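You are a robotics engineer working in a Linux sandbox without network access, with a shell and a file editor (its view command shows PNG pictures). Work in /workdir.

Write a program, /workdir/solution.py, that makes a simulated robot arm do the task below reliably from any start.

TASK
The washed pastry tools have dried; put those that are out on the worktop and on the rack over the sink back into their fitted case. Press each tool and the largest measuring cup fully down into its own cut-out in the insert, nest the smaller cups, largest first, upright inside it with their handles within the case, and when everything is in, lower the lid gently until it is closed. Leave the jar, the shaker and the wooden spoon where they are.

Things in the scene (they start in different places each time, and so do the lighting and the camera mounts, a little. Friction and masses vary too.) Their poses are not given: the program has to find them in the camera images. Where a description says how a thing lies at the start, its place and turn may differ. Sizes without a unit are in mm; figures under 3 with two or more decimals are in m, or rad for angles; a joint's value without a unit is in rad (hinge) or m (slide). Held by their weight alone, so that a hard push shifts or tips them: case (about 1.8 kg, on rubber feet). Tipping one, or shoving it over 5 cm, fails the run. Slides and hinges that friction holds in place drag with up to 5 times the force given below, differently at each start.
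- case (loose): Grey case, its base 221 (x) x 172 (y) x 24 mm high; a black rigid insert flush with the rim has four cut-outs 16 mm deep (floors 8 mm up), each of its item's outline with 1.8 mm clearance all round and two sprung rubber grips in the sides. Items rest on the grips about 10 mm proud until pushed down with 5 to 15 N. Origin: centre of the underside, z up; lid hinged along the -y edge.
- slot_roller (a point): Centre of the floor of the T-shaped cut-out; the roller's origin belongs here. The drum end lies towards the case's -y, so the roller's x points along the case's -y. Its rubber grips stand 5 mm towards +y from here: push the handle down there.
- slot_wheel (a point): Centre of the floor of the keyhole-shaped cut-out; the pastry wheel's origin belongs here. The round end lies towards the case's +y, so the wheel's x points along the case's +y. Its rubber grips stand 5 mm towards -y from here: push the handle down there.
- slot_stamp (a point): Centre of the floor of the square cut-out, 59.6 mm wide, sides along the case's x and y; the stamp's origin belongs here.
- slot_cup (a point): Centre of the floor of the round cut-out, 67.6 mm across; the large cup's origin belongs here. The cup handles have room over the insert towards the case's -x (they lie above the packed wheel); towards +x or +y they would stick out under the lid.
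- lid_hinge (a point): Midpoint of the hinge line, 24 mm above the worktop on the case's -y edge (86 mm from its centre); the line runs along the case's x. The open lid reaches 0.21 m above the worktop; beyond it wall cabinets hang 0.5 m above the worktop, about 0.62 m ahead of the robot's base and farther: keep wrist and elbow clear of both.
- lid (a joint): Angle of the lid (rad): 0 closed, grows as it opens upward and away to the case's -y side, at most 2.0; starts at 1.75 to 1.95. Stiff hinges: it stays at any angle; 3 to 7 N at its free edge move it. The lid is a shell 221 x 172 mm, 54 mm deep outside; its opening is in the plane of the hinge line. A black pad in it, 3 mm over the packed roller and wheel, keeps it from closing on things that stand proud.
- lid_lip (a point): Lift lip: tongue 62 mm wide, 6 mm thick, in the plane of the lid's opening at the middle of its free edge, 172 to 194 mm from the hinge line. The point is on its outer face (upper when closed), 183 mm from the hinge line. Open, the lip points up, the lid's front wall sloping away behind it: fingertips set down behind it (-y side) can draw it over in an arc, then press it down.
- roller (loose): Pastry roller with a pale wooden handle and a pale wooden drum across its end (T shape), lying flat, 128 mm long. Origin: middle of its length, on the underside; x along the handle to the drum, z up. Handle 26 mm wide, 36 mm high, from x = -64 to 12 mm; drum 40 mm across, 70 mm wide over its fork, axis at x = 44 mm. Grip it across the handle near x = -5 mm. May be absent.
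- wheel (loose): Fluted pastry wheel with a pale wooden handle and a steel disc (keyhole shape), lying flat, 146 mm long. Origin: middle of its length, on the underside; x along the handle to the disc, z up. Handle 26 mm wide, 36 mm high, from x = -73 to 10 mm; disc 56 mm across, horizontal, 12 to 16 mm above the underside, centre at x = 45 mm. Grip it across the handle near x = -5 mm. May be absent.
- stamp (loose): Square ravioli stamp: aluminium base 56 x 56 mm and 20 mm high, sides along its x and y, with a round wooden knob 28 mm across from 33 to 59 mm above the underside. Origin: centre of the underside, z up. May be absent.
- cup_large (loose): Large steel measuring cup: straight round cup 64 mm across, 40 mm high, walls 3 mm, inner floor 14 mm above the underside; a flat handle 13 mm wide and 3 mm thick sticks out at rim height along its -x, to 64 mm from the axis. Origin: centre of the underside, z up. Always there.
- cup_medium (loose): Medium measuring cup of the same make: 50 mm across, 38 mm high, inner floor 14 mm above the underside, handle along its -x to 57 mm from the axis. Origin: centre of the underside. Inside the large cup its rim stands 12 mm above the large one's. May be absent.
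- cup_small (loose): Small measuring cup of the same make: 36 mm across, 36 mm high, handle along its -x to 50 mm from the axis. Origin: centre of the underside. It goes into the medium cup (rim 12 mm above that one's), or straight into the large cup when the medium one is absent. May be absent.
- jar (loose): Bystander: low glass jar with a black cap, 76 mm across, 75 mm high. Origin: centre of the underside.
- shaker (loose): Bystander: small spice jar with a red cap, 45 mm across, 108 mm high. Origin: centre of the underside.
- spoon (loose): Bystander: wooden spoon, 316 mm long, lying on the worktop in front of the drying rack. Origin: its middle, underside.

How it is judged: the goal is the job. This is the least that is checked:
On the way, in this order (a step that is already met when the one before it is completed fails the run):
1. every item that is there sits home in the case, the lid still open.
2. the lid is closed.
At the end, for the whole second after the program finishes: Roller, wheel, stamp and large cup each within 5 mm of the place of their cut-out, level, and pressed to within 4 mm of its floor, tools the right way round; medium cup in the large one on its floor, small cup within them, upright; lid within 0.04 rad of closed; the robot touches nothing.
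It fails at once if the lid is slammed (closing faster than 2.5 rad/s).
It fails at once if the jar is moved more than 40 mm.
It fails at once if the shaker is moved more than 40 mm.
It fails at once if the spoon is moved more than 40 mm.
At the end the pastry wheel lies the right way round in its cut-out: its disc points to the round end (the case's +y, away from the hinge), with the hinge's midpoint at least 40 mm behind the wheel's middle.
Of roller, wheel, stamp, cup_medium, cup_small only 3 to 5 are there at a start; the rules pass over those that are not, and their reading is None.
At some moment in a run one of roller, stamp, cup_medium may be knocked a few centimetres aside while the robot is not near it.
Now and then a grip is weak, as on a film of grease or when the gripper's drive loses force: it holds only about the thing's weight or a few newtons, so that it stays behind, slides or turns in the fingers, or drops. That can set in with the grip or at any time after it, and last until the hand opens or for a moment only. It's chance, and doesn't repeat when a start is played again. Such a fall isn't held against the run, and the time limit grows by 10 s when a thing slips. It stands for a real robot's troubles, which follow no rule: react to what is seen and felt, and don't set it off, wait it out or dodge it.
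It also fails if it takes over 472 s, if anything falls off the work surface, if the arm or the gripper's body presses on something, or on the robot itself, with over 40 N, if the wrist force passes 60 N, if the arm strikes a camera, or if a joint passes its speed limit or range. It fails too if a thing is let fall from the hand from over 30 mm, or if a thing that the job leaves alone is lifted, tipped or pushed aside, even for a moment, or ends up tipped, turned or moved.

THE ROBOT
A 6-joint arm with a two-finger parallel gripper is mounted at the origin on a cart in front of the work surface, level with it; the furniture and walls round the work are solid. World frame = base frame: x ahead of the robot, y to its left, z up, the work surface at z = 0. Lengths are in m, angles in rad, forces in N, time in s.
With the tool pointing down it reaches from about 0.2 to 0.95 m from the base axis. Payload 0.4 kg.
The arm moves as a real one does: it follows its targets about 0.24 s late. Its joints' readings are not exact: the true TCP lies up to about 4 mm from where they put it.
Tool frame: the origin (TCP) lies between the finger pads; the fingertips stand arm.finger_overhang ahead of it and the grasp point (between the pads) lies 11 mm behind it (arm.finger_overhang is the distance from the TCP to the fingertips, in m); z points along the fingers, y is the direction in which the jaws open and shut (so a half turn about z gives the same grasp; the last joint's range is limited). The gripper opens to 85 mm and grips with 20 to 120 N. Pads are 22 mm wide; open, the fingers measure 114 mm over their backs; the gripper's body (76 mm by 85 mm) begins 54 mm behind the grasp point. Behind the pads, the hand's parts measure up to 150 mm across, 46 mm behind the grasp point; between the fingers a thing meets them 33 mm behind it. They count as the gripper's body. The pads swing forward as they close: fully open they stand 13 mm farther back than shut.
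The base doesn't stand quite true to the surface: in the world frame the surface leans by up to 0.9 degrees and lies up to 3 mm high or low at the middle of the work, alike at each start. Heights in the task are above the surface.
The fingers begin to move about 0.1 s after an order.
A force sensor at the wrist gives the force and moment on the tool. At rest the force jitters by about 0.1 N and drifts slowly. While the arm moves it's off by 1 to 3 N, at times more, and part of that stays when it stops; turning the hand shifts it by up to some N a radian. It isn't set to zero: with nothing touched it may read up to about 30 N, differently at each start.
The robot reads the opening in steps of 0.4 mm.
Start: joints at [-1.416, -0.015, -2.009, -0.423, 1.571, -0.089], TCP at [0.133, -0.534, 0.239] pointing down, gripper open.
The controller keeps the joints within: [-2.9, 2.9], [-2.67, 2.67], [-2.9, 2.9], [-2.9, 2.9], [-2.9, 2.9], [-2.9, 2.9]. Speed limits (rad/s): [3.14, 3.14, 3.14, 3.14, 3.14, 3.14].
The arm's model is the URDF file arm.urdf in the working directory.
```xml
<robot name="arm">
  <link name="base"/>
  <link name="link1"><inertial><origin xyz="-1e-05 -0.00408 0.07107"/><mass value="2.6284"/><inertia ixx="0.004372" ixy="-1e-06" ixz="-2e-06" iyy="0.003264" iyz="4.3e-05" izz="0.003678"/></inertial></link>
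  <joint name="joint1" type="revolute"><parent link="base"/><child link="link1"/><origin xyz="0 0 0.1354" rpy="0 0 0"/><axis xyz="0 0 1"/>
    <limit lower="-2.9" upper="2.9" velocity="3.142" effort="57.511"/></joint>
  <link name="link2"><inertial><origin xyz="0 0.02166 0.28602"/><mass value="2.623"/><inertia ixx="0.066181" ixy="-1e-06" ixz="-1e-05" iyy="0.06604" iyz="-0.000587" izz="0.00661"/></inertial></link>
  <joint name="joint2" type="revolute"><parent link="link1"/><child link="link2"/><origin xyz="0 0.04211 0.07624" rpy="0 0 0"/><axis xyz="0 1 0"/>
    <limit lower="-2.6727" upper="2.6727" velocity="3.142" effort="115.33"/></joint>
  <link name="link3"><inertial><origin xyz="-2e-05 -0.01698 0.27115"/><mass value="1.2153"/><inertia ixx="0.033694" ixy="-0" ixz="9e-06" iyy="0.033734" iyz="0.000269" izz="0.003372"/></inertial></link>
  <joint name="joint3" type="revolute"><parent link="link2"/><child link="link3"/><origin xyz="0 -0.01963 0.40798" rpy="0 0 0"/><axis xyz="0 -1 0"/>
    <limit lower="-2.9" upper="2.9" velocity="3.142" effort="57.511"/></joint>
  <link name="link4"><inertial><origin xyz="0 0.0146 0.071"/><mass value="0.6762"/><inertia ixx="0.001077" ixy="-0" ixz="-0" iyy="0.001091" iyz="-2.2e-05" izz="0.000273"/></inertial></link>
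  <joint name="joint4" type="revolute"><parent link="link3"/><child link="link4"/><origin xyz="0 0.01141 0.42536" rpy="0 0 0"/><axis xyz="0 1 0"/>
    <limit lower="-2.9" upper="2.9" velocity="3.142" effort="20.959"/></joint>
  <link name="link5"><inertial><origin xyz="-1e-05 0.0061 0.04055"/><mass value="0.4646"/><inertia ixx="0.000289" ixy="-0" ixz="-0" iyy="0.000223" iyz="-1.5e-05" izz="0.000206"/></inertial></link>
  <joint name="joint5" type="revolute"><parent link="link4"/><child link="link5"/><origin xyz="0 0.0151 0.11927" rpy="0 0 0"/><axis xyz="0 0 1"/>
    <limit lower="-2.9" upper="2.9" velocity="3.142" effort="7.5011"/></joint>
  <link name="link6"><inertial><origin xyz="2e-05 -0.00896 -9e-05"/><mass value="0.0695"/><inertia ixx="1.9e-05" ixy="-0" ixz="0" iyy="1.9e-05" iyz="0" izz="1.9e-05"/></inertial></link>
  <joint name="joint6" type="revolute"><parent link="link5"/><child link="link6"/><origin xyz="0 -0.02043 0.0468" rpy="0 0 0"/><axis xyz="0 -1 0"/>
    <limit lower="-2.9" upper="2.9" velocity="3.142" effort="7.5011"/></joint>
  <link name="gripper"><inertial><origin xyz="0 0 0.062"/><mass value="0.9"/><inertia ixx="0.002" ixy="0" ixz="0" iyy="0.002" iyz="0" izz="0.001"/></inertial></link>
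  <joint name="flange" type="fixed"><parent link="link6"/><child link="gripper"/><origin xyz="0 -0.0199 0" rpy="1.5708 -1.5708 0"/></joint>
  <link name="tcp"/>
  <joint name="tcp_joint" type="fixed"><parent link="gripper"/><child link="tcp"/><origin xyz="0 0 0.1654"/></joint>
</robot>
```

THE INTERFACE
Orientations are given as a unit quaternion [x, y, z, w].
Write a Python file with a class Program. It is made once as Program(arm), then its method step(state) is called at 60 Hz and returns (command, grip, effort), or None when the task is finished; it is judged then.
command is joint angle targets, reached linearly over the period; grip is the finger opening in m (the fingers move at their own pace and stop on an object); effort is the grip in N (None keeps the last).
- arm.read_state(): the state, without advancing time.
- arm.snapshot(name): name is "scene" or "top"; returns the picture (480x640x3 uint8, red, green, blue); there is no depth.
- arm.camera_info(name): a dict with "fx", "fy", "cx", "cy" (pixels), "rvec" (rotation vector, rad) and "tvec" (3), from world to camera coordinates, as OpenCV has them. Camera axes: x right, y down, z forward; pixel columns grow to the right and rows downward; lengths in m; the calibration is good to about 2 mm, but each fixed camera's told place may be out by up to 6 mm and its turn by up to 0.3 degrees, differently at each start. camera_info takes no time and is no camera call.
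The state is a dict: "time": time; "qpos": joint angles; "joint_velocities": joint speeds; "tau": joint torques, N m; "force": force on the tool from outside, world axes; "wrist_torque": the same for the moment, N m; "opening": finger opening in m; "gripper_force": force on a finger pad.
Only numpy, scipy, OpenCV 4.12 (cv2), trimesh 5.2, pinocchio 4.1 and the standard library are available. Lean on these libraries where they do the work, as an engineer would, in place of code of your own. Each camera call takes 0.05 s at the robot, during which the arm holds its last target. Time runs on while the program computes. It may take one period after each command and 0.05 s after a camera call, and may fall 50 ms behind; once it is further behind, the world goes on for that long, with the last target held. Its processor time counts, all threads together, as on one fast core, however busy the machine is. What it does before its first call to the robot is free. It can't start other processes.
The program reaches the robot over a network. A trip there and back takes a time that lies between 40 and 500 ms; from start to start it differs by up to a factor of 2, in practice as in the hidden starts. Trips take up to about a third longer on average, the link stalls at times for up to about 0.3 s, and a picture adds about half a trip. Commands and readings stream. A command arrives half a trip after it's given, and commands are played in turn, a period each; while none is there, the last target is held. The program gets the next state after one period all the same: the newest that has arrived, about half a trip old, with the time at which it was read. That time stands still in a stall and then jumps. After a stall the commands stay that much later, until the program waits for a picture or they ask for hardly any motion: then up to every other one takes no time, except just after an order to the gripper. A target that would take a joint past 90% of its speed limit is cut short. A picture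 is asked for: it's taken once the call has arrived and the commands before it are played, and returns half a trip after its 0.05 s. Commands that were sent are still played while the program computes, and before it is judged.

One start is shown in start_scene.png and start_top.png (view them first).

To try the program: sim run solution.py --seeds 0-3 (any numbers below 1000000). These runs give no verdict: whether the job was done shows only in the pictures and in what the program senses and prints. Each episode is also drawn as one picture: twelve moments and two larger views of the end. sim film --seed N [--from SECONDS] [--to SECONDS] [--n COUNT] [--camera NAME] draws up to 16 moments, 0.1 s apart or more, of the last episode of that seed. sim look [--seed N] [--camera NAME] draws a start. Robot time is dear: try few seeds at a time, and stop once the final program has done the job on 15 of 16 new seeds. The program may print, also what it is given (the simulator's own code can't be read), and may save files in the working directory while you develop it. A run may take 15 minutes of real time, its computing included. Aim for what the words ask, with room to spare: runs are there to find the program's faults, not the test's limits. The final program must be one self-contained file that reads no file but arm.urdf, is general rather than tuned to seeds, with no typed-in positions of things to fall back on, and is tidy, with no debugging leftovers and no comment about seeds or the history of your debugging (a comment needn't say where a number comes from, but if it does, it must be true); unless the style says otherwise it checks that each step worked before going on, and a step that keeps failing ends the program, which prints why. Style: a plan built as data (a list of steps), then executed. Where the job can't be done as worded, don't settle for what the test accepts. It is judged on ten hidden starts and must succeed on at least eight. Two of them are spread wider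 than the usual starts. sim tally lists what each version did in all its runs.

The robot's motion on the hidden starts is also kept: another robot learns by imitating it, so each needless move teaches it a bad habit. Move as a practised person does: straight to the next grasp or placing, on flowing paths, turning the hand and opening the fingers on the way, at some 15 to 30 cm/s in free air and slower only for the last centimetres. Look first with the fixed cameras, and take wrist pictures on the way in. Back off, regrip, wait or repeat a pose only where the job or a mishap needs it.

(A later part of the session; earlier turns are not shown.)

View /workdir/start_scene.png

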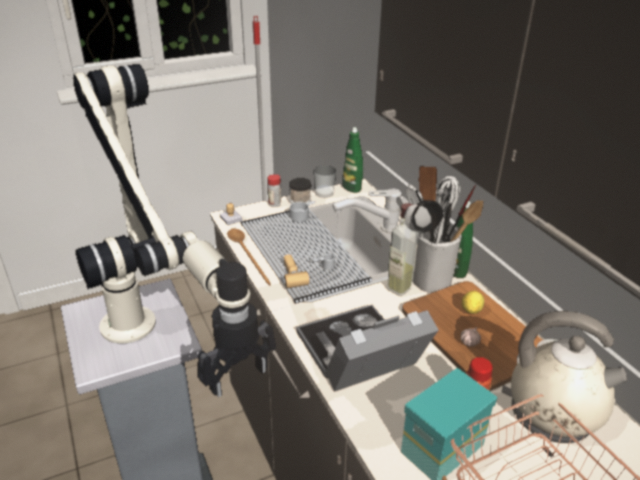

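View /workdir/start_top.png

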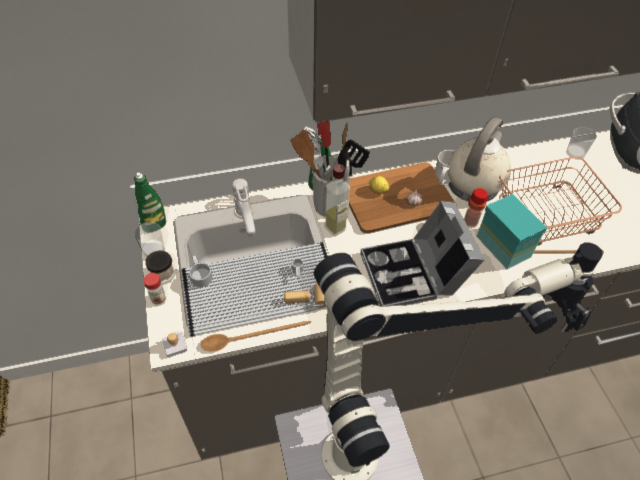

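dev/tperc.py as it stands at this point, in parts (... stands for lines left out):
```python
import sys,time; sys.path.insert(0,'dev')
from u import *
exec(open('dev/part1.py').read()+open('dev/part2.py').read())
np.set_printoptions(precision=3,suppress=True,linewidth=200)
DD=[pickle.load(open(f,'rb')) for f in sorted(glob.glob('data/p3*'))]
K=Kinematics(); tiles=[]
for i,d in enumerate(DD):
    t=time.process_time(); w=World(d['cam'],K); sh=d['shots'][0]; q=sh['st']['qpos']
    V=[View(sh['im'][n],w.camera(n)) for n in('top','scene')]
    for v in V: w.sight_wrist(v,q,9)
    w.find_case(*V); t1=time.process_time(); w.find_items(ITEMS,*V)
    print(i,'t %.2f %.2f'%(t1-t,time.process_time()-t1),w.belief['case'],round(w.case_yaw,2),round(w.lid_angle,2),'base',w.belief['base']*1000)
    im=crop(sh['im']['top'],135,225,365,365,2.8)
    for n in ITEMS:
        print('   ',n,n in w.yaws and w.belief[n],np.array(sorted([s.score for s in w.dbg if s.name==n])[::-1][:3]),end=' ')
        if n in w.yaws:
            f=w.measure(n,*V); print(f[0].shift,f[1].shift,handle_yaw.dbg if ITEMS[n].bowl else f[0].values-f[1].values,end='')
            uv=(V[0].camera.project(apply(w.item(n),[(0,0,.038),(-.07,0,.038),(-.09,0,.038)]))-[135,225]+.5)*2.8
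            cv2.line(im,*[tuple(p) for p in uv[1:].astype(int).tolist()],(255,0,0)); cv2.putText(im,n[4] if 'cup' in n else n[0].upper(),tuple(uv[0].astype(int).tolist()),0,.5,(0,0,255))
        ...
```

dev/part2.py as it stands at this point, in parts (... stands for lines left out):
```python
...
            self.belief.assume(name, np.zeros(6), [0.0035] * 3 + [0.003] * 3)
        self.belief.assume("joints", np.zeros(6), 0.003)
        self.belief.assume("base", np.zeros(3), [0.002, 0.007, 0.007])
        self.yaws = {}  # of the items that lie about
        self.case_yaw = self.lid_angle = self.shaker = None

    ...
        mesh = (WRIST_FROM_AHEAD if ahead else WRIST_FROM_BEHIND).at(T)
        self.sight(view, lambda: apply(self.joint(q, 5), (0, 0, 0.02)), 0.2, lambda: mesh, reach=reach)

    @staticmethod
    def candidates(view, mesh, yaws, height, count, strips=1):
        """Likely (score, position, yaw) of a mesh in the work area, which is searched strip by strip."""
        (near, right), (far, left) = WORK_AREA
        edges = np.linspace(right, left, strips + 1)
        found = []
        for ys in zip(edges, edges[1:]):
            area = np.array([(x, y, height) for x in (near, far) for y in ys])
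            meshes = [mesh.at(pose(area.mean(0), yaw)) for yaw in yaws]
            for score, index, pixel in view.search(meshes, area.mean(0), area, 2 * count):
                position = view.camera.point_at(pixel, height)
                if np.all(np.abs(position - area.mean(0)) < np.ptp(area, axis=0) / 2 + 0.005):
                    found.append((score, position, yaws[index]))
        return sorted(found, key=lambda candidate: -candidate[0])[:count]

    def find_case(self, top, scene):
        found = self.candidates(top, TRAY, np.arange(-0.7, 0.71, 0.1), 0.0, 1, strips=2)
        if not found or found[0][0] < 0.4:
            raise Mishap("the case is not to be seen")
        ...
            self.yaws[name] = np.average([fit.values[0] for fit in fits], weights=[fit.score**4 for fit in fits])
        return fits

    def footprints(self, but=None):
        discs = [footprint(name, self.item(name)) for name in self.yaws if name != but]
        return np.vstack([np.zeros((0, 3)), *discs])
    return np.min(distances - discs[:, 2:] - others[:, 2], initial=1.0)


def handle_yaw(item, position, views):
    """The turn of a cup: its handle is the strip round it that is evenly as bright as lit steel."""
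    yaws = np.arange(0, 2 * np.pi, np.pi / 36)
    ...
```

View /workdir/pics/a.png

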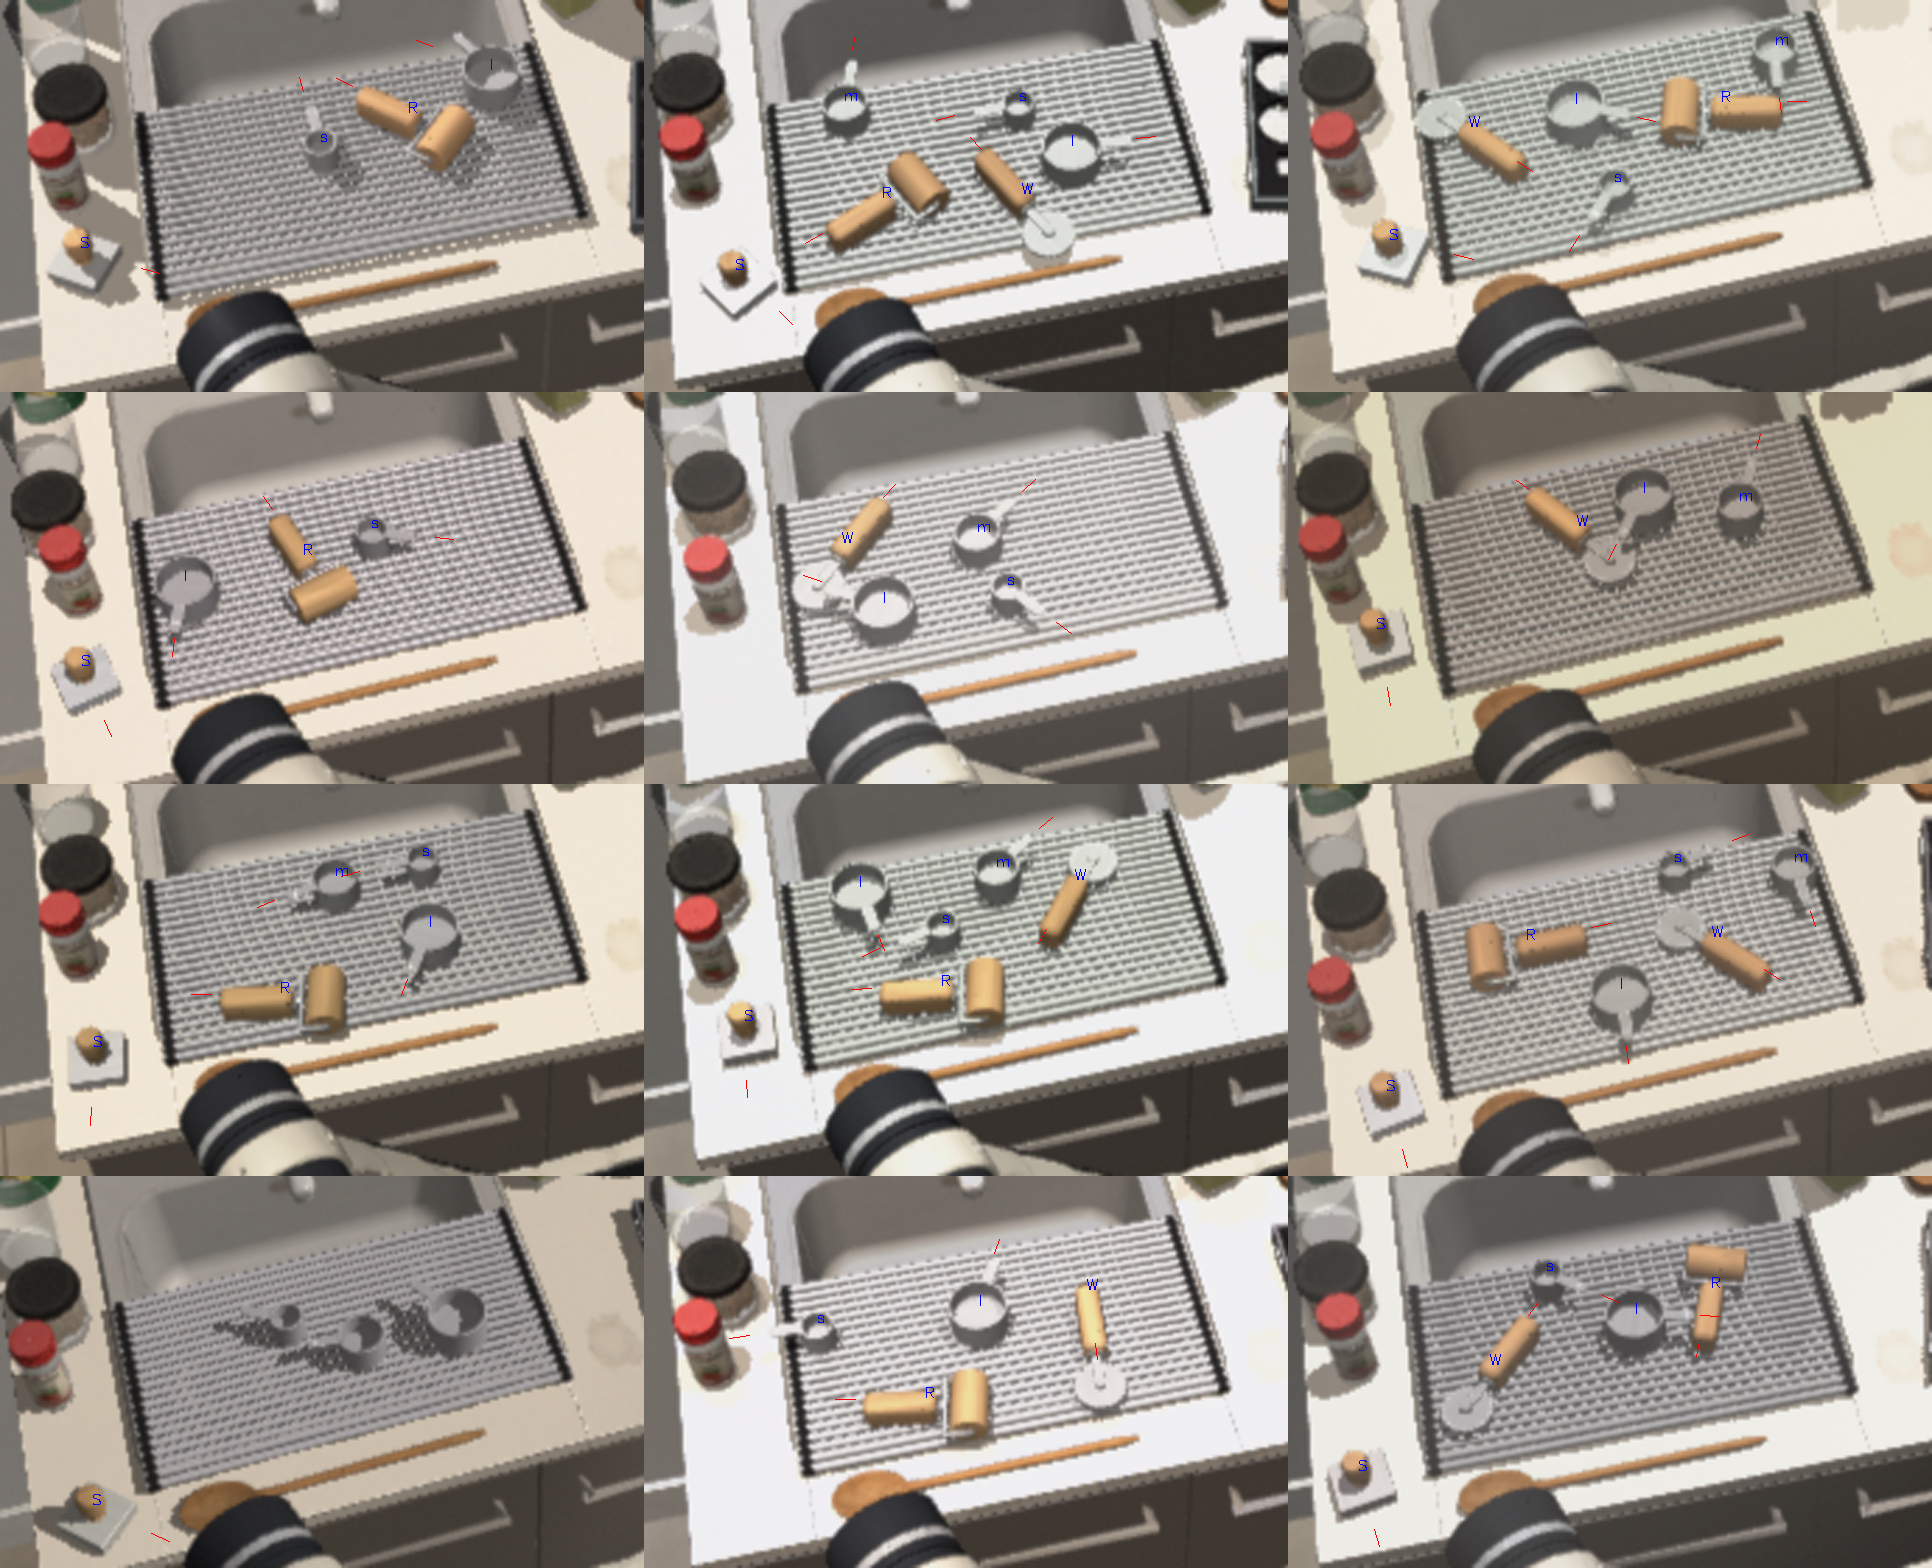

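```bash
cd /workdir; cat > dev/ed.py <<'E'
class Ed:
    def __init__(s,f): s.f=f; s.s=open(f).read()
    def r(s,a,b):
        assert s.s.count(a)==1,(s.s.count(a),a); s.s=s.s.replace(a,b)
    def between(s,a,b,new):
        assert s.s.count(a)==1,(s.s.count(a),a); i=s.s.index(a); j=s.s.index(b,i) if b else len(s.s); s.s=s.s[:i]+new+s.s[j:]
    def w(s): open(s.f,'w').write(s.s)
E
cat > /tmp/e.py <<'E'
import sys; sys.path.insert(0,'dev')
from ed import Ed
e=Ed('dev/part1.py')
e.r('''    """Coloured quadrilaterals, drawn''','''    """Quadrilaterals with a colour and an opacity, drawn''')
e.r('''        return self.at(pose(np.array([x, y, z]) * MM, **turn))
''','''        return self.at(pose(np.array([x, y, z]) * MM, **turn))

    def normals(self):
        return np.cross(self.quads[:, 2] - self.quads[:, 0], self.quads[:, 3] - self.quads[:, 1])

    def shadow(self, light, height, colour, radius=1.0):
        """Its shadow on a level disc round the z axis; `light` points to the lamp and has z = 1."""
        quads = self.quads[self.normals() @ light > 0]
        quads = quads - np.maximum(quads[..., 2:] - height, 0) * light
        quads[..., :2] /= np.maximum(np.linalg.norm(quads[..., :2], axis=2, keepdims=True) / radius, 1)
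        quads[..., 2] = height
        return Mesh(quads, np.tile(colour, (len(quads), 1)))
''')
e.r("np.tile(np.array(colour, float), (len(quads), 1))","np.tile((*colour, 255.0), (len(quads), 1))")
e.between("def stamp_mesh","SHAKER =",'''@dataclass(frozen=True)
class Item:
    body: Mesh
    width: float  # between the pads
    height: float  # of the part that is gripped
    hold: tuple  # where the fingertips go, in the item's frame
    slot: tuple  # x and y of its place in the case's frame
    discs: tuple  # (x, y, radius) of discs that cover its footprint, in mm
    slot_yaw: float = 0.0
    symmetry: float = 2 * np.pi
    plate: Mesh = None  # a level part under the body, which the body shades
    handle: Mesh = None  # of a cup
    steel: np.ndarray = None  # points on a thin, flat steel part that shows which way the item lies

    def drawn(self, T, light, with_handle=True, standing=True):
        """The item at pose T with its shadows."""
        light = T[:3, :3].T @ light
        light = light / max(light[2], 0.3)
        mesh = self.body + self.handle if self.handle and with_handle else self.body
        if self.plate:
            radius, _, height = self.plate.quads.max((0, 1))
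            mesh = self.plate + mesh.shadow(light, height, (110, 110, 110, 255), radius) + mesh
        return (mesh.shadow(light, 0, (0, 0, 0, 90)) + mesh if standing else mesh).at(T)


def cup(radius, height, hold):
    inner = radius - 3
    return Item(loft(circle(), [(inner, height), (inner, 14)], STEEL)
                + loft(circle(), [(radius, 0), (radius, height), (inner, height)], STEEL),
                width=2 * radius * MM, height=height * MM, hold=(0, 0, hold * MM), slot=(0.0639, 0.0419),
                discs=((0, 0, radius), (-radius - 9, 0, 8), (-radius - 25, 0, 8)),
                plate=loft(circle(), [(inner, 14), (0, 14)], STEEL),
                handle=box((-radius - 32, -radius), (-6.5, 6.5), (height - 3, height), STEEL),
                steel=np.array([(-radius - x, y, height) for x in range(2, 30, 2) for y in (-3, 0, 3)]) * MM)


# In the order of packing: the cups come last, as their handles lie over the wheel.
ITEMS = {
    "wheel": Item(cylinder(28, 12, 16, STEEL).moved(45) + handle_mesh(-73, 10),
                  width=0.026, height=0.036, hold=(-0.005, 0, 0.020), slot=(-0.0048, 0.0), slot_yaw=np.pi / 2,
                  discs=((45, 0, 28), (0, 0, 14), (-20, 0, 14), (-40, 0, 14), (-60, 0, 15)),
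                  steel=np.array([(45 - x, y, 16) for r in (12, 17, 22) for x, y in circle(r, gap=0.9)]) * MM),
    "roller": Item(box((18, 22), (-35, 35), (17, 23), STEEL) + handle_mesh(-64, 12)
                   + cylinder(20, -31, 31, WOOD).moved(44, 0, 20, roll=np.pi / 2),
                   width=0.026, height=0.036, hold=(-0.005, 0, 0.020), slot=(-0.0614, -0.0094), slot_yaw=-np.pi / 2,
                   discs=((43, 16, 23), (43, -16, 23), (5, 0, 14), (-15, 0, 14), (-33, 0, 14), (-51, 0, 15))),
    "stamp": Item(loft(circle(), [(10, 20), (10, 33), (14, 48), (14, 54), (10, 59), (0, 59)], WOOD),
                  width=0.028, height=0.059, hold=(0, 0, 0.035), slot=(0.0638, -0.0273), symmetry=np.pi / 2,
                  discs=((0, 0, 36),), plate=box((-28, 28), (-28, 28), (0, 20), WHITE)),
    "cup_large": cup(32, 40, hold=23),
    "cup_medium": cup(25, 38, hold=27),
    "cup_small": cup(18, 36, hold=25),
}
''')
e.between("def roller_mesh","@dataclass","")
e.between("        quads = mesh.quads\n        normals","        canvas = np.zeros",'''        normals = mesh.normals()
        facing = np.einsum("ij,ij->i", normals, self.camera.position - mesh.quads[:, 0]) > 0
        lit = normals[facing] @ self.light / np.linalg.norm(normals[facing], axis=1)
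        shades = mesh.colours[facing]
        shades[:, :3] *= 0.5 + 0.5 * np.clip(lit, 0, 1.1)[:, None]
        pixels = (self.camera.project(mesh.quads[facing]) - corner + 0.5) * 4 - 0.5
''')
e.r("shade + [255]","shade")
e.r('''picture, camera):
        self.camera = camera
''','''picture, camera, light):
        self.camera, self.light = camera, light
''')
e.r("def brightness(self, points, shift)","def brightness(self, points)"); e.r("project(points) + shift","project(points)")
e.w()
e=Ed('dev/part2.py')
e.r("        self.yaws = {}  #","        self.light = UP\n        self.steel = {}  # brightness of lit, level steel in each camera\n        self.yaws = {}  #")
e.between("    @staticmethod","    def find_case",'''    @staticmethod
    def candidates(view, shape, yaws, area, height, count, strips=1):
        """Likely (score, position, yaw) of the mesh `shape(pose)` in an area, searched strip by strip."""
        (near, right), (far, left) = area
        edges = np.linspace(right, left, strips + 1)
        found = []
        for ys in zip(edges, edges[1:]):
            strip = np.array([(x, y, height) for x in (near, far) for y in ys])
            middle = strip.mean(0)
            meshes = [shape(pose(middle, yaw)) for yaw in yaws]
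            for score, index, pixel in view.search(meshes, middle, strip, count + 5):
                position = view.camera.point_at(pixel, height)
                if np.all(np.abs(position - middle) < np.ptp(strip, axis=0) / 2 + 0.005):
                    found.append((score, position, yaws[index]))
        return sorted(found, key=lambda candidate: -candidate[0])[:count]

''')
e.r("self.candidates(top, TRAY, np.arange(-0.7, 0.71, 0.1), 0.0, 1, strips=2)","self.candidates(top, TRAY.at, np.arange(-0.7, 0.71, 0.1), WORK_AREA, 0.0, 1, strips=2)")
e.between("    def judge","    def footprints",'''    def area_beside_case(self):
        (near, _), far_left = WORK_AREA
        return (near, self.belief["case"][1] + 0.1), far_left

    def find_light(self, top, scene):
        """Find where the light comes from by the shading and the shadows of the large cup."""
        def shine(light):
            self.light = top.light = scene.light = light

        def shape(T):
            return ITEMS["cup_large"].drawn(T, self.light, with_handle=False)

        def merit(light):
            shine(light)
            return sum(view.fit(lambda: shape(T), rounds=0).score for view, T in zip((top, scene), poses))

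        compass = [np.array([np.cos(a), np.sin(a), 0]) for a in np.arange(8) * np.pi / 4]
        trials = []
        for light in [UP] + [UP + 0.35 * d for d in compass[::2]] + [UP + 0.8 * d for d in compass]:
            shine(light)
            for _, position, _ in self.candidates(top, shape, [0.0], self.area_beside_case(), RACK_HEIGHT, 1, strips=2):
                trials.append((self.judge("cup_large", position, 0.0, top, scene, [RACK_HEIGHT]), light))
        best, light = max(trials, key=lambda trial: trial[0].score)
        for step in (0.25, 0.12):
            shine(light)
            poses = []
            for view in (top, scene):
                shift = view.fit(lambda: shape(pose(best.position)), reach=1, rounds=2).shift
                poses.append(pose(view.camera.point_at(view.camera.project(best.position) + shift, RACK_HEIGHT)))
            light = max([light] + [light + step * d for d in compass], key=merit)
        shine(light)
        # The tops of the rack's bars are as bright as the flat steel parts.
        rack = [best.position + (x, y, 0) for radius in np.arange(0.05, 0.08, 0.002) for x, y in circle(radius)]
        self.steel = {view.camera.name: np.percentile(view.brightness(np.array(rack)), 75) for view in (top, scene)}

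    def steel_misfit(self, item, T, view):
        ratio = view.brightness(apply(T, item.steel)) / self.steel[view.camera.name]
        self.last=ratio.mean()
        return np.mean(np.abs(ratio - np.clip(np.median(ratio), 1.0, 1.2)))

    def judge(self, name, position, yaw, top, scene, heights):
        """Score a candidate in both pictures; the second also tells at which height it stands."""
        item = ITEMS[name]

        def shape(place, turn):
            return item.drawn(pose(place, turn), self.light, with_handle=False)

        if item.handle:
            fit = top.fit(lambda: shape(position, yaw), rounds=1)
        else:
            fit = top.fit(lambda turn: shape(position, turn), [yaw], [0.07], rounds=2)
            yaw = fit.values[0]
        pixel = top.camera.project(position) + fit.shift
        places = [top.camera.point_at(pixel, height) for height in heights]
        scores = [scene.fit(lambda: shape(place, yaw), reach=1, rounds=1).score for place in places]
        place, score = places[np.argmax(scores)], (fit.score + max(scores)) / 2
        if name == "wheel":
            score -= 0.5 * max(self.steel_misfit(item, pose(place, yaw), top) - 0.05, 0)
        return Sighting(score, name, place, yaw)

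    def find_items(self, names, area, top, scene):
        """Look for the named items all over an area; the best matches claim their places first."""
        sightings = []
        for name in names:
            self.yaws.pop(name, None)
            item = ITEMS[name]
            yaws, strips = ([0.0], 3) if item.handle else (np.arange(0, item.symmetry, np.pi / 12), 1)
            found = self.candidates(top, lambda T: item.drawn(T, self.light, with_handle=False),
                                    yaws, area, RACK_HEIGHT, 5, strips)
            sightings += [self.judge(name, position, yaw, top, scene, (0.0, RACK_HEIGHT))
                          for score, position, yaw in found if score > max(0.4, found[0][0] - 0.2)]
        self.dbg = sightings
        for score, name, position, yaw in sorted(sightings, key=lambda sighting: -sighting.score):
            overlap = -gap(footprint(name, pose(position, yaw))[:1 if ITEMS[name].handle else None], self.footprints())
            if score > 0.6 and name not in self.yaws and overlap < 0.015:
                self.belief.assume(name, position, [0.02, 0.02, 0.0005])
                self.yaws[name] = yaw
                self.measure(name, top, scene)

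    def handle_yaw(self, name, views):
        """The turn of a cup: where round it a strip is evenly bright, and casts the right shadow."""
        item, position = ITEMS[name], self.belief[name]
        yaws = np.arange(0, 2 * np.pi, np.pi / 36)
        misfits = np.array([sum(self.steel_misfit(item, pose(position, yaw), view) for view in views) for yaw in yaws])
        dips = np.flatnonzero(misfits == ndimage.minimum_filter(misfits, 5, mode="wrap"))

        def merit(index):
            mesh = item.drawn(pose(position, yaws[index]), self.light)
            return sum(view.fit(lambda: mesh, rounds=0).score for view in views) - 2 * misfits[index]

        self.hd=[(round(float(yaws[i]),2),round(float(misfits[i]),2),round(float(merit(i)),2)) for i in sorted(sorted(dips, key=misfits.__getitem__)[:4],key=merit)[::-1][:2]]
        return yaws[max(sorted(dips, key=misfits.__getitem__)[:4], key=merit)]

    def measure(self, name, *views):
        """Refine the place and the turn of an item that has been found."""
        item = ITEMS[name]

        def shape(yaw=None):
            return item.drawn(pose(self.belief[name], self.yaws[name] if yaw is None else yaw), self.light)

        if item.handle:
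            self.yaws[name] = self.handle_yaw(name, views)
            return [self.sight(view, lambda: self.belief[name], 0.3, shape, reach=1) for view in views]
        fits = [self.sight(view, lambda: self.belief[name], 0.25, shape, [self.yaws[name]], [0.06], reach=1)
                for view in views]
        self.yaws[name] = np.average([fit.values[0] for fit in fits], weights=[fit.score**4 for fit in fits])
        return fits

''')
e.between("def handle_yaw(item",None,"")
e.w()
e=Ed('dev/tperc.py')
e.r("w.camera(n))","w.camera(n),UP)"); e.r("w.find_items(ITEMS,*V)","w.find_light(*V); w.find_items(ITEMS,w.area_beside_case(),*V); W.append((w,V,q))"); e.r("tiles=[]","tiles=[];W=[]")
e.r("'base',w.belief['base']*1000","w.light")
e.r("print(f[0].shift,f[1].shift,handle_yaw.dbg if ITEMS[n].bowl else f[0].values-f[1].values,end='')","print('%.2f %.2f'%(f[0].score,f[1].score),w.hd if ITEMS[n].handle else f[0].values-f[1].values,np.array([(w.steel_misfit(ITEMS[n],w.item(n),v),w.last)[1] for v in V]) if ITEMS[n].steel is not None else '',end='')")
e.r("n in w.yaws and w.belief[n]","n in w.yaws")
e.w()
E
python3 /tmp/e.py && OMP_NUM_THREADS=1 python3 dev/tperc.py
```

View /workdir/pics/b.png

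```text
0 t 0.57 1.80 [ 0.48  -0.255 -0.   ] -0.29 1.78 [0.566 0.566 1.   ]
    wheel False [0.61  0.492 0.374] 
    roller True [0.875] 0.87 0.87 [-0.008] 
    stamp True [0.871] 0.91 0.87 [-0.08] 
    cup_large True [0.664] 0.60 0.64 [(4.01, 0.08, 1.09), (2.27, 0.11, 1.07)] [1.027 1.09 ]
    cup_medium False [0.478] 
    cup_small True [0.795] 0.83 0.75 [(3.23, 0.07, 1.4), (3.93, 0.12, 1.11)] [1.227 1.23 ]
1 t 0.49 1.73 [ 0.511 -0.254 -0.   ] -0.23 1.83 [0. 0. 1.]
    wheel True [0.687 0.59  0.561] 0.74 0.67 [-0.057] [1.126 1.152]
    roller True [0.786 0.543] 0.83 0.79 [0.007] 
    stamp True [0.889] 0.91 0.88 [-0.026] 
    cup_large True [0.879] 0.92 0.89 [(1.4, 0.09, 1.62), (2.44, 0.19, 1.28)] [1.097 1.103]
    cup_medium True [0.887] 0.92 0.80 [(2.88, 0.08, 1.56), (5.06, 0.2, 1.2)] [1.06  1.078]
    cup_small True [0.877] 0.87 0.78 [(4.8, 0.06, 1.54), (2.88, 0.21, 1.11)] [1.107 1.114]
2 t 0.50 1.83 [ 0.517 -0.298 -0.   ] -0.2 1.77 [-0.085 -0.085  1.   ]
    wheel True [0.84  0.749 0.635] 0.85 0.84 [-0.019] [1.091 1.197]
    roller True [0.814] 0.90 0.76 [0.031] 
    stamp True [0.909] 0.93 0.90 [-0.04] 
    cup_large True [0.794] 0.93 0.76 [(1.05, 0.09, 1.49), (2.62, 0.12, 1.26)] [1.093 1.182]
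    cup_medium True [0.823] 0.80 0.82 [(6.02, 0.08, 1.48), (4.01, 0.12, 1.24)] [1.051 1.163]
    cup_small True [0.82  0.463 0.432] 0.92 0.82 [(5.59, 0.06, 1.6), (4.45, 0.11, 1.24)] [1.125 1.168]
3 t 0.63 1.85 [ 0.502 -0.349 -0.   ] 0.03 1.89 [-0.12  0.    1.  ]
    wheel False [0.664 0.565 0.538] 
    roller True [0.836] 0.86 0.82 [-0.014] 
    stamp True [0.886] 0.93 0.86 [0.056] 
    cup_large True [0.801] 0.83 0.73 [(6.02, 0.09, 1.34), (2.88, 0.17, 1.13)] [0.961 1.17 ]
    cup_medium False [] 
    cup_small True [0.717] 0.77 0.73 [(1.05, 0.11, 1.29), (3.23, 0.16, 0.96)] [0.931 1.03 ]
4 t 0.56 1.76 [ 0.506 -0.276 -0.   ] -0.28 1.88 [-0.085 -0.085  1.   ]
    wheel True [0.771 0.713] 0.75 0.83 [0.057] [1.07  1.101]
    roller False [0.576 0.575] 
    stamp False [0.475 0.432] 
    cup_large True [0.922] 0.88 0.87 [(4.1, 0.04, 1.67), (3.32, 0.22, 1.27)] [1.078 1.138]
    cup_medium True [0.882] 0.89 0.84 [(2.18, 0.04, 1.65), (3.14, 0.17, 1.35)] [1.08  1.129]
    cup_small True [0.76  0.636 0.476] 0.87 0.84 [(0.61, 0.03, 1.65), (4.63, 0.15, 1.07)] [1.089 1.139]
5 t 0.50 1.75 [ 0.506 -0.355 -0.   ] -0.3 1.81 [0.12 0.   1.  ]
    wheel True [0.684 0.593] 0.74 0.67 [-0.009] [1.057 1.125]
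    roller False [0.488 0.463] 
    stamp True [0.885] 0.91 0.86 [0.047] 
    cup_large True [0.741] 0.77 0.77 [(5.76, 0.1, 1.34), (2.53, 0.16, 1.05)] [1.059 1.069]
    cup_medium True [0.746] 0.76 0.69 [(2.62, 0.04, 1.34), (3.4, 0.16, 1.0)] [1.07 1.11]
    cup_small False [0.539 0.512 0.421] 
6 t 0.55 1.61 [ 0.497 -0.331 -0.   ] -0.03 1.9 [-0.12  0.    1.  ]
    wheel False [0.539 0.369] 
    roller True [0.84  0.452] 0.82 0.88 [-0.016] 
    stamp True [0.889] 0.92 0.87 [0.024] 
    cup_large True [0.869] 0.92 0.87 [(5.76, 0.07, 1.64), (2.62, 0.13, 1.29)] [1.03  1.051]
    cup_medium True [0.835] 0.86 0.72 [(5.06, 0.08, 1.43), (3.75, 0.21, 1.04)] [1.029 1.006]
    cup_small True [0.88] 0.83 0.83 [(4.8, 0.06, 1.55), (3.14, 0.16, 1.16)] [1.001 1.022]
7 t 0.56 1.97 [ 0.495 -0.36  -0.   ] -0.16 1.88 [ 0.085 -0.085  1.   ]
    wheel True [0.836 0.734 0.663] 0.86 0.82 [0.043] [1.157 1.285]
    roller True [0.88  0.501] 0.87 0.89 [-0.006] 
    stamp True [0.915] 0.94 0.90 [0.078] 
    cup_large True [0.837] 0.93 0.78 [(0.09, 0.09, 1.53), (4.89, 0.24, 1.01)] [1.114 1.184]
    cup_medium True [0.905] 0.93 0.86 [(2.18, 0.07, 1.65), (4.63, 0.1, 1.44)] [1.151 1.192]
    cup_small True [0.888] 0.91 0.82 [(5.06, 0.07, 1.58), (2.71, 0.17, 1.26)] [1.146 1.202]
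8 t 0.55 1.94 [ 0.51  -0.286 -0.   ] -0.27 1.82 [-0.085 -0.085  1.   ]
    wheel True [0.767 0.74  0.6  ] 0.83 0.83 [-0.056] [0.974 1.076]
    roller True [0.782] 0.85 0.71 [0.019] 
    stamp True [0.902] 0.93 0.89 [0.058] 
    cup_large True [0.855] 0.91 0.88 [(6.2, 0.07, 1.61), (4.36, 0.19, 1.19)] [0.953 1.05 ]
    cup_medium True [0.748] 0.85 0.77 [(0.0, 0.06, 1.49), (4.71, 0.17, 1.05)] [0.968 1.022]
    cup_small True [0.809] 0.82 0.81 [(1.75, 0.07, 1.49), (4.54, 0.12, 1.23)] [0.973 1.009]
9 t 0.63 1.70 [ 0.507 -0.313 -0.   ] -0.09 1.84 [-0.335 -0.885  1.   ]
    wheel False [0.398 0.317 0.266] 
    roller False [0.326] 
    stamp True [0.866] 0.87 0.88 [0.001] 
    cup_large True [0.797] 0.81 0.72 [(3.75, 0.04, 1.45), (1.22, 0.1, 1.28)] [0.98  0.992]
    cup_medium True [0.713] 0.82 0.69 [(4.63, 0.07, 1.39), (4.01, 0.11, 1.04)] [0.98  0.982]
    cup_small True [0.795 0.64 ] 0.79 0.73 [(4.28, 0.04, 1.43), (1.13, 0.09, 1.29)] [0.98  0.989]
10 t 0.57 1.64 [ 0.504 -0.284 -0.   ] -0.05 1.85 [-0.085  0.085  1.   ]
    wheel True [0.781 0.72  0.594] 0.79 0.78 [-0.006] [1.054 1.127]
    roller True [0.844 0.452] 0.84 0.85 [-0.011] 
    stamp False [0.49  0.487 0.4  ] 
    cup_large True [0.917] 0.91 0.84 [(2.71, 0.05, 1.66), (3.84, 0.15, 1.45)] [1.042 1.058]
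    cup_medium False [] 
    cup_small True [0.879] 0.82 0.83 [(4.71, 0.04, 1.55), (2.01, 0.36, 0.72)] [1.06  1.142]
11 t 0.49 1.83 [ 0.51  -0.294 -0.   ] -0.27 1.87 [ 0.085 -0.085  1.   ]
    wheel True [0.798 0.643 0.544] 0.76 0.85 [0.021] [1.16  1.232]
    roller True [0.835 0.583 0.579] 0.84 0.86 [0.045] 
    stamp True [0.873] 0.87 0.90 [0.003] 
    cup_large True [0.656] 0.80 0.55 [(1.31, 0.14, 0.98), (2.88, 0.16, 0.89)] [1.145 1.169]
    cup_medium False [] 
    cup_small True [0.662] 0.72 0.43 [(1.92, 0.16, 0.61), (4.36, 0.21, 0.6)] [1.103 0.906]
12 t 0.55 2.14 [ 0.5   -0.332 -0.   ] -0.26 1.88 [-0.085  0.085  1.   ]
    wheel True [0.787 0.777 0.487] 0.84 0.77 [-0.016] [1.025 1.106]
    roller True [0.809 0.604 0.515] 0.80 0.84 [-0.005] 
    stamp False [0.61  0.496 0.391] 
    cup_large True [0.659 0.262] 0.74 0.64 [(3.49, 0.13, 1.05), (2.97, 0.24, 0.63)] [1.17  1.251]
    cup_medium True [0.654] 0.69 0.65 [(5.93, 0.07, 1.2), (4.45, 0.1, 1.0)] [1.173 1.235]
    cup_small False [0.651 0.573 0.429] 
13 t 0.63 1.76 [ 0.524 -0.29  -0.   ] -0.11 1.87 [0. 0. 1.]
    wheel True [0.792 0.687] 0.82 0.78 [-0.034] [1.133 1.125]
    roller False [0.552 0.525] 
    stamp True [0.854] 0.89 0.91 [0.03] 
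    cup_large True [0.854] 0.94 0.86 [(0.09, 0.05, 1.69), (3.67, 0.15, 1.3)] [1.122 1.091]
    cup_medium True [0.844] 0.93 0.87 [(5.76, 0.05, 1.7), (4.71, 0.15, 1.33)] [1.122 1.065]
    cup_small False [0.664 0.501 0.383] 
14 t 0.62 1.99 [ 0.498 -0.355 -0.   ] -0.03 1.92 [-0.12  0.    1.  ]
    wheel True [0.779 0.673 0.554] 0.84 0.79 [0.061] [0.99  1.131]
    roller True [0.825 0.489 0.482] 0.87 0.82 [-0.005] 
    stamp True [0.916] 0.94 0.90 [-0.007] 
    cup_large True [0.885] 0.88 0.80 [(4.97, 0.06, 1.55), (3.75, 0.16, 1.35)] [0.991 1.09 ]
    cup_medium False [] 
    cup_small True [0.688 0.663 0.461] 0.43 0.78 [(1.83, 0.46, 0.21), (0.87, 0.45, 0.19)] [1.315 0.664]
15 t 0.54 1.67 [ 0.498 -0.3   -0.   ] -0.16 1.76 [1.062 0.092 1.   ]
    wheel True [0.682 0.672] 0.73 0.75 [-0.04] [1.032 1.06 ]
    roller False [0.56  0.541] 
    stamp True [0.79] 0.81 0.84 [0.028] 
    cup_large True [0.742] 0.78 0.80 [(1.13, 0.18, 1.19), (3.4, 0.23, 0.95)] [1.33  1.197]
    cup_medium True [0.651 0.649] 0.66 0.53 [(3.05, 0.14, 0.92), (2.71, 0.12, 0.9)] [0.974 0.975]
    cup_small False [0.439] 
16 t 0.53 1.81 [ 0.511 -0.33  -0.   ] -0.17 1.94 [ 0.085 -0.165  1.   ]
    wheel False [0.574 0.491 0.455] 
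    roller True [0.824 0.549] 0.85 0.81 [0.02] 
    stamp True [0.896] 0.91 0.89 [0.033] 
    cup_large True [0.863] 0.91 0.90 [(1.4, 0.08, 1.64), (4.28, 0.06, 1.5)] [1.17  1.123]
    cup_medium True [0.902] 0.91 0.85 [(4.71, 0.08, 1.6), (2.36, 0.16, 1.28)] [1.162 1.146]
    cup_small True [0.695 0.649 0.495] 0.61 0.69 [(4.97, 0.37, 0.57), (1.13, 0.38, 0.36)] [1.113 0.766]
17 t 0.57 2.01 [ 0.478 -0.254  0.   ] -0.19 1.79 [-0.085 -0.085  1.   ]
    wheel True [0.807 0.757 0.686] 0.77 0.86 [0.01] [1.031 1.082]
    roller True [0.857 0.624 0.605] 0.84 0.90 [-0.013] 
    stamp False [0.557 0.451 0.392] 
    cup_large True [0.903] 0.91 0.83 [(3.49, 0.05, 1.64), (2.71, 0.08, 1.52)] [0.993 1.001]
    cup_medium True [0.731] 0.85 0.68 [(4.8, 0.09, 1.28), (2.88, 0.11, 1.23)] [1.026 1.163]
    cup_small True [0.843] 0.87 0.63 [(2.09, 0.06, 1.37), (4.54, 0.11, 1.28)] [1.008 0.979]
18 t 0.57 1.97 [ 0.511 -0.282 -0.   ] -0.29 1.77 [ 0.085 -0.085  1.   ]
    wheel True [0.785 0.562 0.432] 0.81 0.77 [0.063] [1.118 1.092]
    roller True [0.857] 0.89 0.82 [0.003] 
    stamp True [0.912] 0.93 0.90 [0.027] 
    cup_large True [0.936] 0.92 0.87 [(2.88, 0.05, 1.68), (4.01, 0.16, 1.41)] [1.094 1.027]
    cup_medium True [0.829] 0.88 0.80 [(1.83, 0.03, 1.6), (5.15, 0.22, 1.03)] [1.078 1.027]
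    cup_small True [0.729 0.628 0.525] 0.88 0.85 [(0.61, 0.05, 1.62), (3.58, 0.15, 0.99)] [1.093 1.057]
19 t 0.52 1.73 [ 0.5   -0.289 -0.   ] -0.07 1.92 [-0.  -0.6  1. ]
    wheel True [0.785 0.691] 0.80 0.77 [0.056] [1.103 1.133]
    roller False [0.546 0.544] 
    stamp True [0.88] 0.89 0.89 [-0.029] 
    cup_large True [0.848 0.846] 0.87 0.84 [(4.54, 0.1, 1.48), (1.4, 0.12, 1.29)] [1.119 1.081]
    cup_medium False [0.55] 
    cup_small True [0.639 0.521 0.521] 0.62 0.75 [(0.0, 0.06, 1.26), (1.31, 0.13, 0.87)] [1.094 1.227]
20 t 0.50 1.55 [ 0.495 -0.234 -0.   ] -0.18 1.89 [0. 0. 1.]
    wheel True [0.851 0.781 0.534] 0.87 0.84 [-0.022] [1.097 1.113]
    roller True [0.765] 0.86 0.69 [0.04] 
    stamp True [0.907] 0.94 0.89 [0.001] 
    cup_large True [0.808] 0.88 0.85 [(1.66, 0.09, 1.51), (4.71, 0.12, 1.26)] [1.087 1.069]
    cup_medium True [0.871] 0.93 0.78 [(5.5, 0.05, 1.61), (3.23, 0.13, 1.35)] [1.079 1.188]
    cup_small True [0.855] 0.91 0.83 [(1.92, 0.07, 1.57), (4.19, 0.1, 1.31)] [1.097 1.066]
21 t 0.52 1.75 [ 0.51  -0.309 -0.   ] 0.06 1.91 [ 0.177 -0.177  1.   ]
    wheel False [0.624 0.426] 
    roller True [0.831 0.467] 0.85 0.80 [0.009] 
    stamp False [0.463 0.391] 
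    cup_large True [0.836] 0.86 0.75 [(4.8, 0.1, 1.41), (4.36, 0.12, 1.28)] [1.168 1.217]
    cup_medium True [0.709] 0.88 0.77 [(0.79, 0.12, 1.36), (2.71, 0.12, 1.07)] [1.206 1.254]
    cup_small True [0.709 0.616 0.541] 0.89 0.79 [(5.76, 0.07, 1.53), (3.75, 0.12, 1.1)] [1.213 1.237]
22 t 0.57 2.06 [ 0.521 -0.252 -0.   ] -0.2 1.87 [-0.057 -0.173  1.   ]
    wheel True [0.808 0.684 0.605] 0.82 0.79 [0.022] [1.097 1.051]
    roller True [0.848 0.572 0.482] 0.88 0.88 [-0.006] 
    stamp True [0.897] 0.91 0.90 [-0.006] 
    cup_large True [0.701 0.694] 0.76 0.75 [(6.11, 0.05, 1.42), (2.62, 0.2, 0.93)] [1.11  1.064]
    cup_medium True [0.703] 0.76 0.73 [(0.44, 0.05, 1.4), (3.49, 0.15, 0.95)] [1.115 1.038]
    cup_small True [0.722 0.62  0.549] 0.82 0.72 [(5.76, 0.06, 1.4), (2.18, 0.07, 1.03)] [1.119 1.048]
23 t 0.63 1.97 [ 0.502 -0.3   -0.   ] -0.05 1.85 [-0.   -0.12  1.  ]
    wheel True [0.826 0.688 0.523] 0.80 0.84 [-0.009] [1.144 1.12 ]
    roller True [0.849 0.579 0.528] 0.88 0.82 [-0.023] 
    stamp True [0.712 0.521 0.441] 0.52 0.89 [-0.049] 
    cup_large True [0.796] 0.89 0.86 [(0.35, 0.07, 1.61), (4.19, 0.05, 1.4)] [1.121 1.082]
    cup_medium False [0.579] 
    cup_small False [0.499]
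```

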